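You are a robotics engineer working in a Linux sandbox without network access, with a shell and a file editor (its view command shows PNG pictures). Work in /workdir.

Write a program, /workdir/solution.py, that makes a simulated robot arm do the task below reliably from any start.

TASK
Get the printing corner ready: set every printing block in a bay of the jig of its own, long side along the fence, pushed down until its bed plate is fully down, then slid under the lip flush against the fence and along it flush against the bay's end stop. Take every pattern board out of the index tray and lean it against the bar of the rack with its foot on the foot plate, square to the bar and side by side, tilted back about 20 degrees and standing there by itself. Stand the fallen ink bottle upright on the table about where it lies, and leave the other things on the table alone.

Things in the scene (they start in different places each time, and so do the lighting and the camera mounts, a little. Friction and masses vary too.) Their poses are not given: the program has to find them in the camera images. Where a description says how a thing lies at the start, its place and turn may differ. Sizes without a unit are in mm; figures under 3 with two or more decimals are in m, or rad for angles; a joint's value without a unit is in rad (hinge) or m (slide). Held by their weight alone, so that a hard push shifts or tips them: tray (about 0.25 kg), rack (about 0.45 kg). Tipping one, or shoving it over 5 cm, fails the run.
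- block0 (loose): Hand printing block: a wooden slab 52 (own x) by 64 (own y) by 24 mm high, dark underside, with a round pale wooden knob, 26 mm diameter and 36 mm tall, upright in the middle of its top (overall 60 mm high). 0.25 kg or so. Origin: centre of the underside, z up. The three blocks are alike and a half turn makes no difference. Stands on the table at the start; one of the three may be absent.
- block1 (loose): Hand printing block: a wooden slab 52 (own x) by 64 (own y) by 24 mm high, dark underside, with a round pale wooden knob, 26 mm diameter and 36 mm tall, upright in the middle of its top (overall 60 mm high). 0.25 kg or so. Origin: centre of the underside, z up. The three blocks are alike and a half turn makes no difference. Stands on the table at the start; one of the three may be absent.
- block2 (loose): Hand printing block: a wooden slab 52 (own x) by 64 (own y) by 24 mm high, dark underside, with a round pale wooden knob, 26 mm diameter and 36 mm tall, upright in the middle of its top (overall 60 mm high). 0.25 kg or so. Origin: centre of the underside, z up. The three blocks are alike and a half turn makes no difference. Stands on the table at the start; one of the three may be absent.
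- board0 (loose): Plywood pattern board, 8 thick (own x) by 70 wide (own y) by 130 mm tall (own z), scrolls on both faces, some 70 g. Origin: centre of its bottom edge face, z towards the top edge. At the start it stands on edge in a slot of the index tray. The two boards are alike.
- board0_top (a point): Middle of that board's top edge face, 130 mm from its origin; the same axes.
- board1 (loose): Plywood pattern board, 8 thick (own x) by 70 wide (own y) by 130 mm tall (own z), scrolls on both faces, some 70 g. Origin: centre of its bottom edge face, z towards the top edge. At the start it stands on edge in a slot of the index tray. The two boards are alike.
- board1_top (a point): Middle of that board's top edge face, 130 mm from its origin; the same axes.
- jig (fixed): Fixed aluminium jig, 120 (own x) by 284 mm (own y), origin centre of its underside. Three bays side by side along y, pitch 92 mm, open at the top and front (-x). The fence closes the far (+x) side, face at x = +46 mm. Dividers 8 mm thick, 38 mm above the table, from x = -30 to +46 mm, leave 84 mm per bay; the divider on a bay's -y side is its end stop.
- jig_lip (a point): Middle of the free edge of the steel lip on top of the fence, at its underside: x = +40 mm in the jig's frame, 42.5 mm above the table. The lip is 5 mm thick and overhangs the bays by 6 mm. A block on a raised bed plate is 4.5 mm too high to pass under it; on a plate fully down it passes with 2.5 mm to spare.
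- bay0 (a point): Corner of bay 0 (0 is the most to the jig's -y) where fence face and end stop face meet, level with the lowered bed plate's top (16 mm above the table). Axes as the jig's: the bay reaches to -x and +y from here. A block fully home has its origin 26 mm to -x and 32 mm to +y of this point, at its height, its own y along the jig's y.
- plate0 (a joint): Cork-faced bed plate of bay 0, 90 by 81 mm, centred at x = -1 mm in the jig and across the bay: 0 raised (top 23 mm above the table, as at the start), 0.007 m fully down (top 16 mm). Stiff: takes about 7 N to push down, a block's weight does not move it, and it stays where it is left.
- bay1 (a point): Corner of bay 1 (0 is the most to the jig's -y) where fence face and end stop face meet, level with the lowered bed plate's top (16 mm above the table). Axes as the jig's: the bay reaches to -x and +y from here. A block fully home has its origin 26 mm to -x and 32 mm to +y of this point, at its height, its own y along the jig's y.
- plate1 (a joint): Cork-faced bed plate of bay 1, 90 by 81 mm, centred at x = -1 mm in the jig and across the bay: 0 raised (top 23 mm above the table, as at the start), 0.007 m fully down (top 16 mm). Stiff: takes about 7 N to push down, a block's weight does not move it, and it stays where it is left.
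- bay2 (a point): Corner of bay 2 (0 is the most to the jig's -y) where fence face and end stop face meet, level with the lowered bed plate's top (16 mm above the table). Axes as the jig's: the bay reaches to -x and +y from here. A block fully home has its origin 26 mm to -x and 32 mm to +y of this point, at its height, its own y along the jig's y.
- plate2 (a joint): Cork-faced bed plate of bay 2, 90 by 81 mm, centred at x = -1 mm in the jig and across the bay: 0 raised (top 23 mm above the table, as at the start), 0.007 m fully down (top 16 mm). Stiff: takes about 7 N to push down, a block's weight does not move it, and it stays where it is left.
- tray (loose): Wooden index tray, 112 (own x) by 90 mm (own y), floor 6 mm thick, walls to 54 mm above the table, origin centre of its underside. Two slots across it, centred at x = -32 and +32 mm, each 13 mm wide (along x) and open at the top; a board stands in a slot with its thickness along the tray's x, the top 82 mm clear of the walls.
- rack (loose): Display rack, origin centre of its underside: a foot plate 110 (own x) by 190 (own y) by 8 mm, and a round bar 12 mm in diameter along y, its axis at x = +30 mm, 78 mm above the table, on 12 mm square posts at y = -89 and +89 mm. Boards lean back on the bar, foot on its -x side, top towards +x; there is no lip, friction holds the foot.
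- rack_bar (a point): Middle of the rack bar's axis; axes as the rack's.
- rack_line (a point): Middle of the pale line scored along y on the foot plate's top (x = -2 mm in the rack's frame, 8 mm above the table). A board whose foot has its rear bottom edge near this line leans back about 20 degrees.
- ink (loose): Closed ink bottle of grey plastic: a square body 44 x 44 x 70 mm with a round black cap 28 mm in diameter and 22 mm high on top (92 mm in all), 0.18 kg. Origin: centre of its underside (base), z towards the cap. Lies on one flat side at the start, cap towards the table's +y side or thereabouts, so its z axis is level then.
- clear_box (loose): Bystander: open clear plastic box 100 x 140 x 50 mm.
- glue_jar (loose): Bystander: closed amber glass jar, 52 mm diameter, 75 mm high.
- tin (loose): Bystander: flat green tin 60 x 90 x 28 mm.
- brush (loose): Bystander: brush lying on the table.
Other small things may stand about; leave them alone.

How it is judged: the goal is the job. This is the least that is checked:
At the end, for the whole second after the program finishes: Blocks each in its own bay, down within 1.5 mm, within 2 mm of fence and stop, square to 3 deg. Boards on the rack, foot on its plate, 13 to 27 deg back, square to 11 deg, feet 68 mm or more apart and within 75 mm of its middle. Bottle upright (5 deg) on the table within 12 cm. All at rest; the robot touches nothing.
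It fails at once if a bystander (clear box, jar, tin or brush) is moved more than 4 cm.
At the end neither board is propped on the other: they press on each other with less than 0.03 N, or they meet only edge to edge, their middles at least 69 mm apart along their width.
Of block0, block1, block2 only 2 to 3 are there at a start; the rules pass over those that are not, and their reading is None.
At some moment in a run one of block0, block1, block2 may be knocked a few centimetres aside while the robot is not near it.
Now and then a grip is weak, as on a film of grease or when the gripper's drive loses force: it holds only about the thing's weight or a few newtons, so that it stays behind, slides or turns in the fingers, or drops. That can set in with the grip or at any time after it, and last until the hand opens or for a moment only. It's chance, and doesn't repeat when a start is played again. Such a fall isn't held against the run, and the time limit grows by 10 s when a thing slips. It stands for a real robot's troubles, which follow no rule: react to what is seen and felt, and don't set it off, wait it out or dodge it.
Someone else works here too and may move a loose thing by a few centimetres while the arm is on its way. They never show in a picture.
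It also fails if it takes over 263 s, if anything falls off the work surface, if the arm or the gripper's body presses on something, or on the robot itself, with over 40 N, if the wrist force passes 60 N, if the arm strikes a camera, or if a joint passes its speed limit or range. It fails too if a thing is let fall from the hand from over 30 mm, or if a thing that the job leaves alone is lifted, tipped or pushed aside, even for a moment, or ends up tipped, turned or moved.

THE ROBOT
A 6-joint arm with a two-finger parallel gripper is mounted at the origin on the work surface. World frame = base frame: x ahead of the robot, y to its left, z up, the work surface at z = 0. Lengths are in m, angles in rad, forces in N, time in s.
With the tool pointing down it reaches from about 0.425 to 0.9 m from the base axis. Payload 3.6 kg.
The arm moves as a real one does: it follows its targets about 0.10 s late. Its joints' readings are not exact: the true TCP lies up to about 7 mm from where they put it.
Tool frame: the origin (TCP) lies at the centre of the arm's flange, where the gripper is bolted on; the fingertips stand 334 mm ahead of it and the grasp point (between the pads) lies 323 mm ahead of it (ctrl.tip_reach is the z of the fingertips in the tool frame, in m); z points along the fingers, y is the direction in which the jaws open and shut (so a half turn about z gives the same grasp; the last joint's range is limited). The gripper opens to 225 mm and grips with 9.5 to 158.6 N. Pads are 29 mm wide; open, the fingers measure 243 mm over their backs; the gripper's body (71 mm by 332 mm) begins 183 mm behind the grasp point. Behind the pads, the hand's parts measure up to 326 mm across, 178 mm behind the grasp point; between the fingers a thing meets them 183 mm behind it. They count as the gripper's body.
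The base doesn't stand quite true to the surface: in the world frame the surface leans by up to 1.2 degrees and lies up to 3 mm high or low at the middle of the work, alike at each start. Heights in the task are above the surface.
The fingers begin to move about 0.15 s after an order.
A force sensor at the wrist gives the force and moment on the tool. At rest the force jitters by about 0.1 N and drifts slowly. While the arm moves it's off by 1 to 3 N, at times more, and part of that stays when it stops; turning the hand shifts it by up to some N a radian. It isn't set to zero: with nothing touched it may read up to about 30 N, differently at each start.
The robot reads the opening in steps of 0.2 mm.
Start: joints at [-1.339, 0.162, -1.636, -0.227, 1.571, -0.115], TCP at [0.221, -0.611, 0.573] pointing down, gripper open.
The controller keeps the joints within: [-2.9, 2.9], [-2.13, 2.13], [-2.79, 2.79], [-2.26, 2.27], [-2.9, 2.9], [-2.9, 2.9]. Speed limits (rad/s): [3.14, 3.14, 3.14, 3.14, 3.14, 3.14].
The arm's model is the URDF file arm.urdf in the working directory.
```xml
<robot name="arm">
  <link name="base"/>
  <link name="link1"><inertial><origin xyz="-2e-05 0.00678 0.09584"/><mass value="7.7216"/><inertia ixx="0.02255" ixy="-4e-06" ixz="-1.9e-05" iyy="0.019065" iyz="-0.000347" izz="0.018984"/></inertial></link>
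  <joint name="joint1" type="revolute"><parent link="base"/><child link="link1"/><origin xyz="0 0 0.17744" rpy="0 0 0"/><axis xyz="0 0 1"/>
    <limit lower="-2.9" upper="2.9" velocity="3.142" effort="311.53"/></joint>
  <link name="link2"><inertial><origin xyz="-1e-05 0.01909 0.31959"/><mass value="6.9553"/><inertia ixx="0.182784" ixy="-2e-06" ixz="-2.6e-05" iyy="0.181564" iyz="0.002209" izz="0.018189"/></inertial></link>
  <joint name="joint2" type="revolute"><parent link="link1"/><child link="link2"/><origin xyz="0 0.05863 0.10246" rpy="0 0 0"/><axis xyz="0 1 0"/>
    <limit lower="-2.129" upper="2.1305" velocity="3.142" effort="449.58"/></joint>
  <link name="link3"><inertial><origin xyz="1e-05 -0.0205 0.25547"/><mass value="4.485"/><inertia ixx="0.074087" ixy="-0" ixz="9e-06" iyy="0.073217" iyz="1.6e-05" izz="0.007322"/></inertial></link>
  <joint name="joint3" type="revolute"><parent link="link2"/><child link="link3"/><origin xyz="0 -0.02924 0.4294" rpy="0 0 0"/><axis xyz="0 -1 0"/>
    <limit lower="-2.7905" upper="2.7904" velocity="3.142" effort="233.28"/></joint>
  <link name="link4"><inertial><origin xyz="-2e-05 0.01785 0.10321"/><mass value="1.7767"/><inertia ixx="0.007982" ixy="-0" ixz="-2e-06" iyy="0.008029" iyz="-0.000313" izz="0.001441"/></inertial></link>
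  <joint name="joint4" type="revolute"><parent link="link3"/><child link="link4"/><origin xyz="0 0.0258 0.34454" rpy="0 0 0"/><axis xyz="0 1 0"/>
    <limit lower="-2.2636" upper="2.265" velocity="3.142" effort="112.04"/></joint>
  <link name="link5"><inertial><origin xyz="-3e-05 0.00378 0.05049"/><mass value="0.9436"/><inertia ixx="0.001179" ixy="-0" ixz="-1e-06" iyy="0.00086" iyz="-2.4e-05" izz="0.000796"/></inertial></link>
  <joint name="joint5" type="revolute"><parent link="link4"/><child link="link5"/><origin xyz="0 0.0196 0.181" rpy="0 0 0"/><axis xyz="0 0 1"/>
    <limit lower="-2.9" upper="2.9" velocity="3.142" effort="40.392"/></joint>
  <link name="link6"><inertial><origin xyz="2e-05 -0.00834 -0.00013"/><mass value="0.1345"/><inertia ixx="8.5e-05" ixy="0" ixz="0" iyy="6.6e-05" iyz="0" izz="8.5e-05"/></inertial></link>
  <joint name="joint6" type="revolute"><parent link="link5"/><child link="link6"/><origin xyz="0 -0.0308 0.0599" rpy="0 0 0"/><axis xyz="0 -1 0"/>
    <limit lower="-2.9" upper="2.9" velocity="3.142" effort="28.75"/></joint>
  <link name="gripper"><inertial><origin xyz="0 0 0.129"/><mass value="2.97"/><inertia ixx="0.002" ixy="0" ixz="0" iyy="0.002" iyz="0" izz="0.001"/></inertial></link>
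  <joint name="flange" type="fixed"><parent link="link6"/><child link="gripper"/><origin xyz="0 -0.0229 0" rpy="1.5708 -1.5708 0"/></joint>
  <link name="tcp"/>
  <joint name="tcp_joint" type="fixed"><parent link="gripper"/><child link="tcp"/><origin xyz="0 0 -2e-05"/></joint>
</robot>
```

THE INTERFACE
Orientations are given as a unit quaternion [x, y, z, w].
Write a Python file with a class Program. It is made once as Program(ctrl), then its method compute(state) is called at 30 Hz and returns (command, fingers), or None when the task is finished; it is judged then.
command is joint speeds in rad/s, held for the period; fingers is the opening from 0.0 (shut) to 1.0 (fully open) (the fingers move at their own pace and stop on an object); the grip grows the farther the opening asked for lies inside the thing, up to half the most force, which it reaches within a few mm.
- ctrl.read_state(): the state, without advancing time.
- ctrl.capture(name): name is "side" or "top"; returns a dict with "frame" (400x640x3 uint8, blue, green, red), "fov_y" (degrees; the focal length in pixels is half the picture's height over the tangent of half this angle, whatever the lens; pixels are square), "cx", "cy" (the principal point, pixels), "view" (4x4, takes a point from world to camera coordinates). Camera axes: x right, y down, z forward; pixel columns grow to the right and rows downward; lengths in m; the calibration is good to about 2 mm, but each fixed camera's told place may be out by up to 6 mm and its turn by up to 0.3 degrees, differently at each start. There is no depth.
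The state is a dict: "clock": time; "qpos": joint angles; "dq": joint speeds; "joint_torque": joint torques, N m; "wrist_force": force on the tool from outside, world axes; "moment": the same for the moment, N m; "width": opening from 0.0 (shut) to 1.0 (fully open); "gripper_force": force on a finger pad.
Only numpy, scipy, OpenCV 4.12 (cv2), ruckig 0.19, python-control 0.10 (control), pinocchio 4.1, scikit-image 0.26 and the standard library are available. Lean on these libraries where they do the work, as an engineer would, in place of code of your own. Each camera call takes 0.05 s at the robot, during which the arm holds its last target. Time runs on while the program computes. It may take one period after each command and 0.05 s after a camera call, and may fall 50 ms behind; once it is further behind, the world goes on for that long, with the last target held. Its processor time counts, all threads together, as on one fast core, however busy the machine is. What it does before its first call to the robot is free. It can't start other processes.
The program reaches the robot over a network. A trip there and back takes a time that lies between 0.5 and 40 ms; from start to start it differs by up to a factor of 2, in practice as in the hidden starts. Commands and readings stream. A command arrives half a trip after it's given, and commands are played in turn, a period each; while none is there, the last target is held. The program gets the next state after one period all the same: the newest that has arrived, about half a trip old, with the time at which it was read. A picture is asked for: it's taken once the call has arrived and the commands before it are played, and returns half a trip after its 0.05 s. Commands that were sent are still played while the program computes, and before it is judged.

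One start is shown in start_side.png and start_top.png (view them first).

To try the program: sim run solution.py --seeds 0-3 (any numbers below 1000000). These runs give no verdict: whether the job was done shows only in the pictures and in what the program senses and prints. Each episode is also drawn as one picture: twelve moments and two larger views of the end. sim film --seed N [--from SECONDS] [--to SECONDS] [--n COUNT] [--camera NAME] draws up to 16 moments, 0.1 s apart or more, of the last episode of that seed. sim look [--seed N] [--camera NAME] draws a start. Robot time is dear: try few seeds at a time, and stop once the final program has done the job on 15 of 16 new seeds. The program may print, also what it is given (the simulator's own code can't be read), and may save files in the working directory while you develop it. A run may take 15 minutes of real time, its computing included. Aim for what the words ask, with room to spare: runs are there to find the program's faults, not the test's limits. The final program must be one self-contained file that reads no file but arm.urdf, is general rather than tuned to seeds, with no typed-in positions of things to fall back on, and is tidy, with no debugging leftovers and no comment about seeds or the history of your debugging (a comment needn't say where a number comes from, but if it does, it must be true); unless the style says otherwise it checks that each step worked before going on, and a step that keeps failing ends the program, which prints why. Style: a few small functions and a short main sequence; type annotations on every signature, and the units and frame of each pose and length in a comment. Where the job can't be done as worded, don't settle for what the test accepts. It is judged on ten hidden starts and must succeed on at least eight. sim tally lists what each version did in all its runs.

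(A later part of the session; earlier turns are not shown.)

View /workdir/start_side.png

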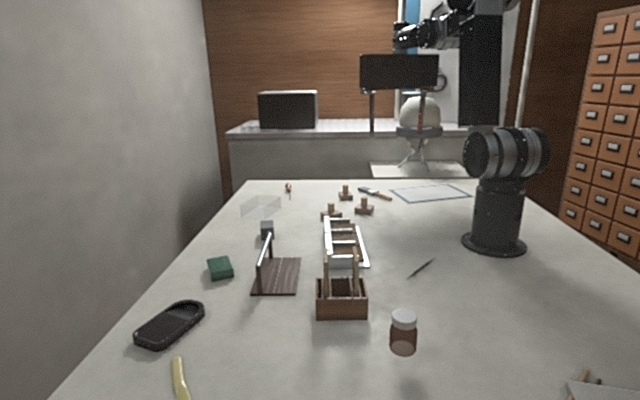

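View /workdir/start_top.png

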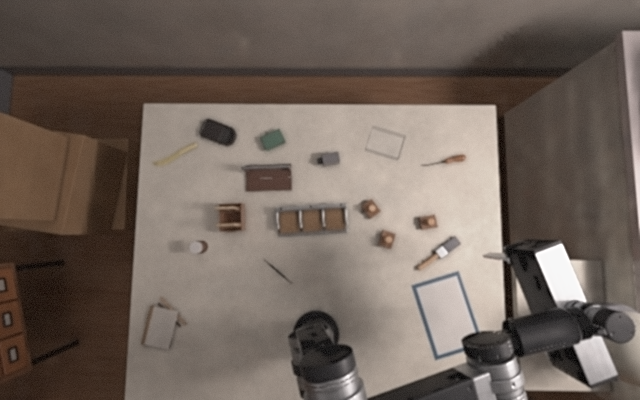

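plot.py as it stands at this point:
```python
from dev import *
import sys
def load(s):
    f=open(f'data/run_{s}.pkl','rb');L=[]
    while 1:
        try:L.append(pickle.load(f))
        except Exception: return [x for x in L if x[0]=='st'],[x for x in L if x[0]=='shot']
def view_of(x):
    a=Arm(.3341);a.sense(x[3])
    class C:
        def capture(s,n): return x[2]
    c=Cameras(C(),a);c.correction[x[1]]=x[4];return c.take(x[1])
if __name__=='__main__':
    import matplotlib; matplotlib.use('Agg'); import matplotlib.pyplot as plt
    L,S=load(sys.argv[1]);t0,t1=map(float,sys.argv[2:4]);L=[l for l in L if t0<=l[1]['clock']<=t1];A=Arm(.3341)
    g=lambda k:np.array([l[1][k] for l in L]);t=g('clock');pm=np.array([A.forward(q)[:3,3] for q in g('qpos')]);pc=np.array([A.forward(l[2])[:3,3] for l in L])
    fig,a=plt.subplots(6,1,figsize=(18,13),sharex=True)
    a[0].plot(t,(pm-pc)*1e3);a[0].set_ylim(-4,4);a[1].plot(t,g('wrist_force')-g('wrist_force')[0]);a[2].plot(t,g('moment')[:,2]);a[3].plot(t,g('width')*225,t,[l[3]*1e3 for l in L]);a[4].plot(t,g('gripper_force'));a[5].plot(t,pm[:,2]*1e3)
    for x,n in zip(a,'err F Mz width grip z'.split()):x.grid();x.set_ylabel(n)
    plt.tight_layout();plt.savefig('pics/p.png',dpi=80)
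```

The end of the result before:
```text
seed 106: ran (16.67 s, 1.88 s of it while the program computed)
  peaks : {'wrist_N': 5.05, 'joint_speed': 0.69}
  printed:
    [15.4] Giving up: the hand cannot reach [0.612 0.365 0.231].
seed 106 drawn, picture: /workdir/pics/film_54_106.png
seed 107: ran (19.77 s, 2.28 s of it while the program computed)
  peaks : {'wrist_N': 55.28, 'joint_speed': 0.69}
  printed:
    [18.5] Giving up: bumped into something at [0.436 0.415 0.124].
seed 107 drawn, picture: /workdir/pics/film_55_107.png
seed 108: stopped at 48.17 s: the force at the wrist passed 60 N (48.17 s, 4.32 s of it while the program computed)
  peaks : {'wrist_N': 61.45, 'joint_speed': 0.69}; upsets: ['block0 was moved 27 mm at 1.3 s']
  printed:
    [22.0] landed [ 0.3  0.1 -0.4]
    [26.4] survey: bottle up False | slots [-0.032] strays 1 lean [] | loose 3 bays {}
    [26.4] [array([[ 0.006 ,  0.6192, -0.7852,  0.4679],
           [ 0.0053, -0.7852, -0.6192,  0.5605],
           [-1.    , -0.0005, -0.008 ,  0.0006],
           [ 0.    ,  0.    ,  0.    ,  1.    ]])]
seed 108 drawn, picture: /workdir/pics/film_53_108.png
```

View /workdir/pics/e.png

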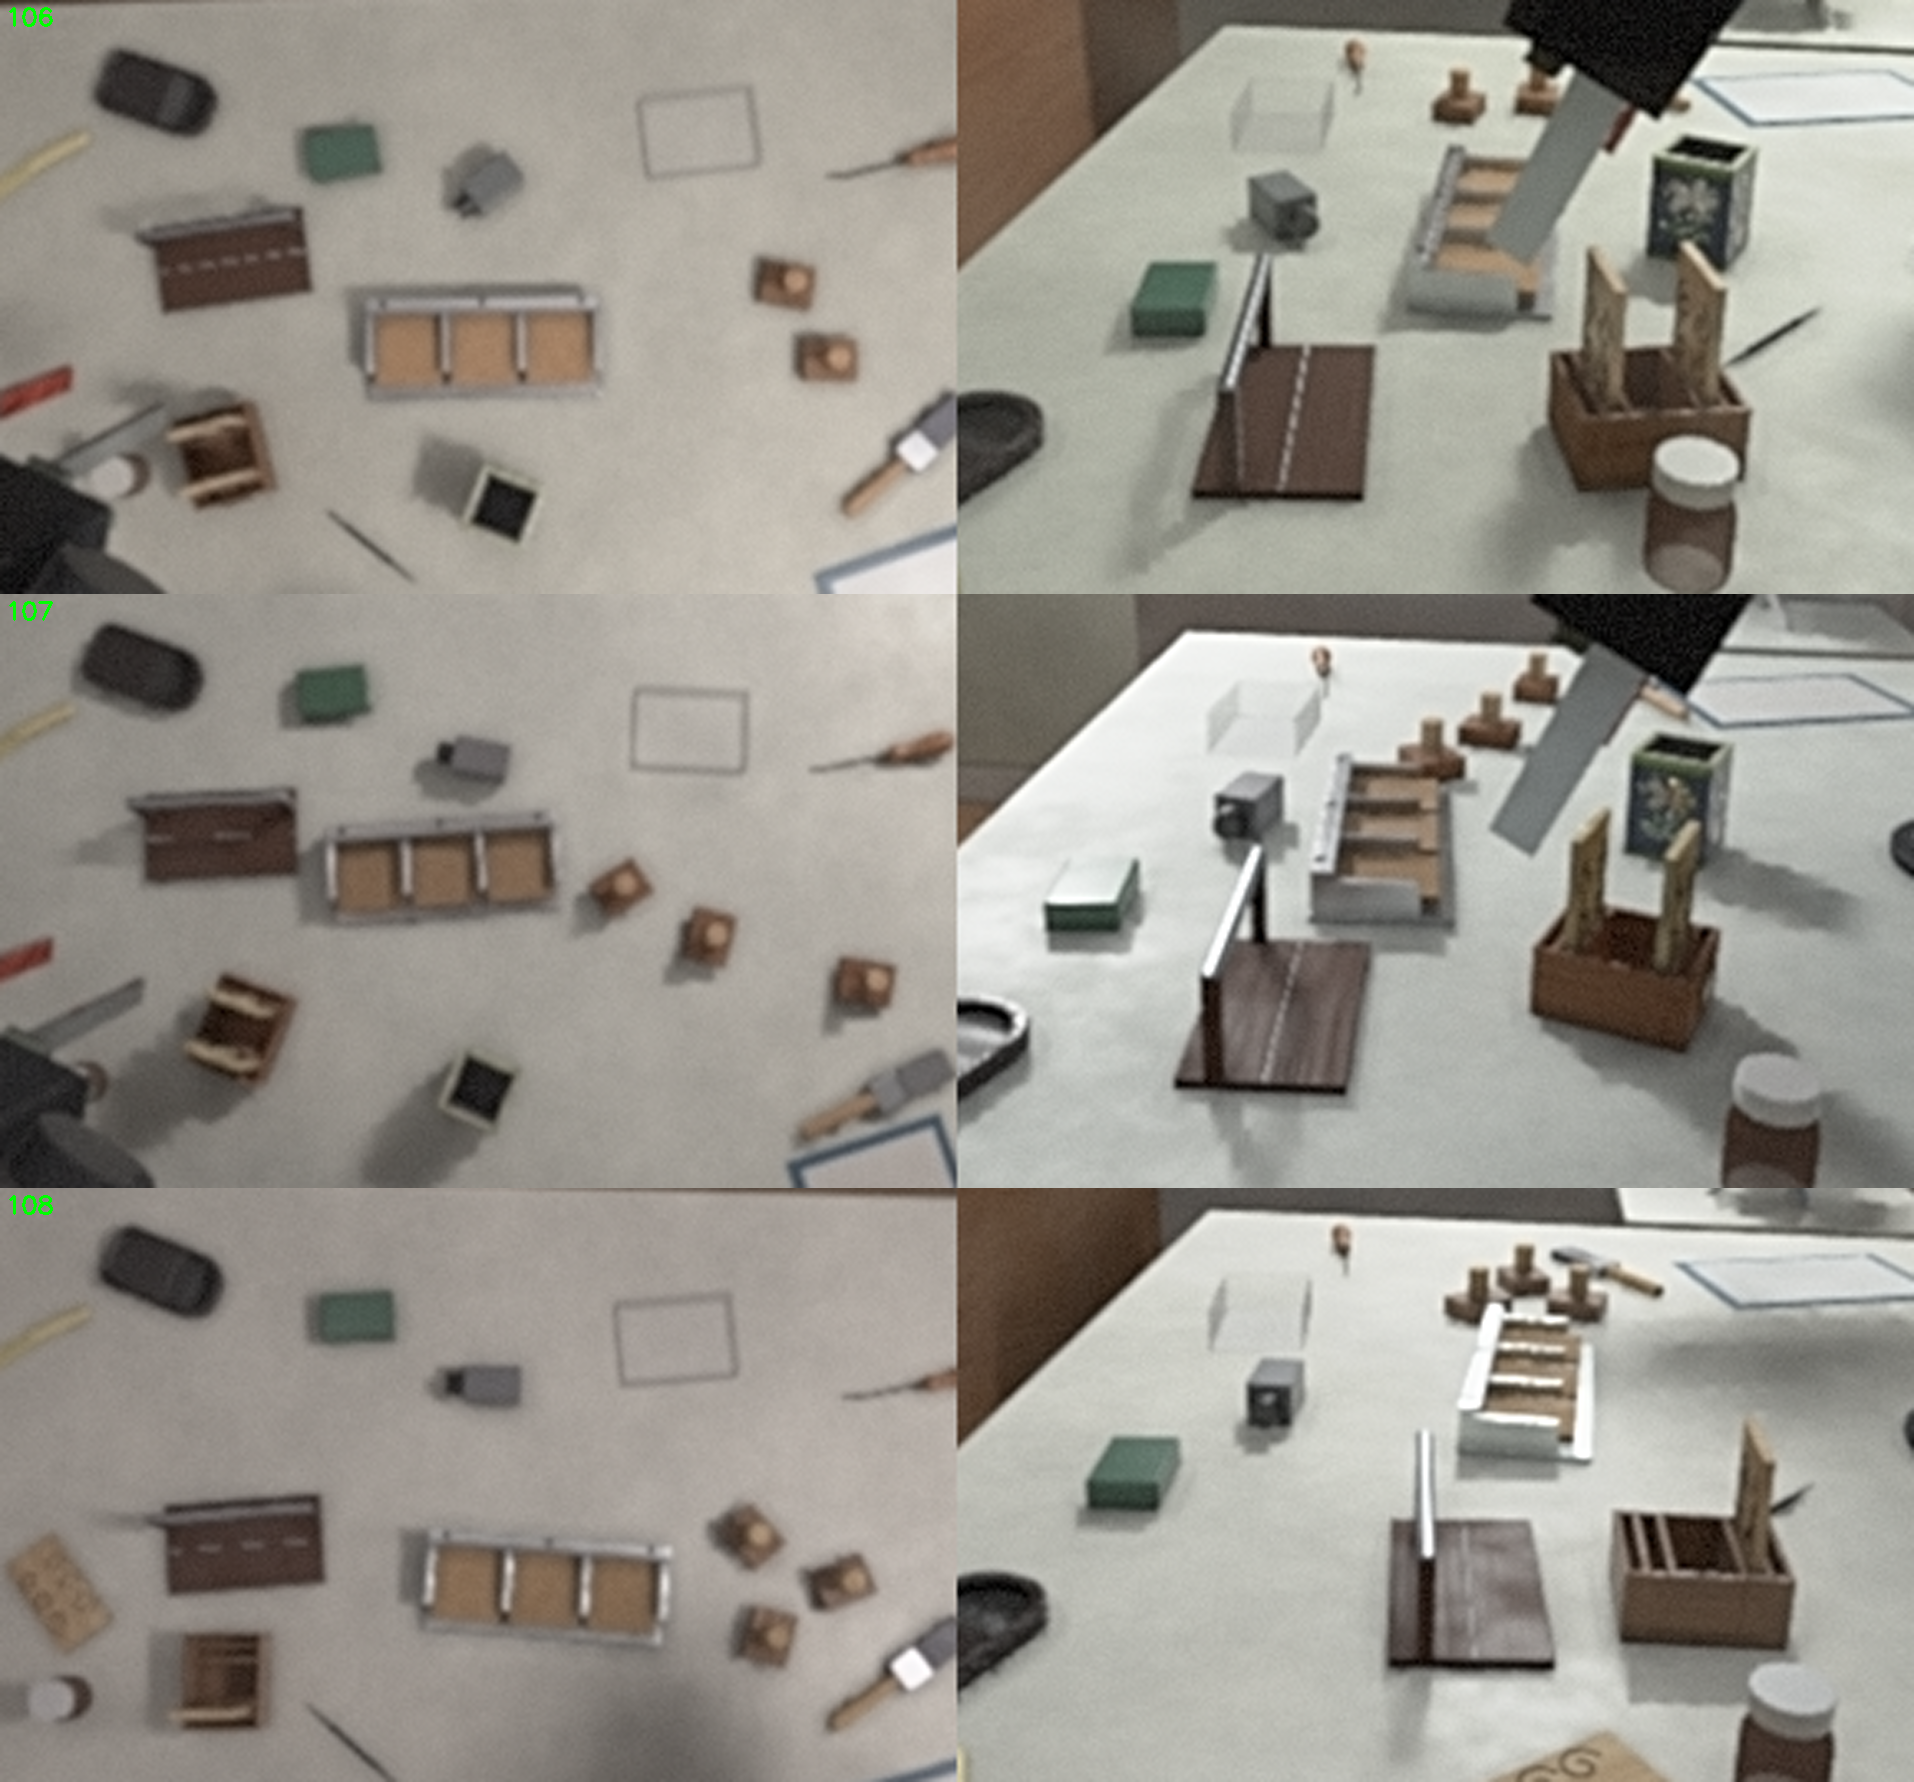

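```bash
cd /workdir; python plot.py 107 12 20; cp pics/p.png pics/q.png; python plot.py 108 27 49; sim film --seed 108 --from 33 --to 48.2 --n 12 --camera side
```

View /workdir/pics/q.png

View /workdir/pics/p.png

View /workdir/pics/film_53_108.png

```text
picture: /workdir/pics/part_1_108.png
```

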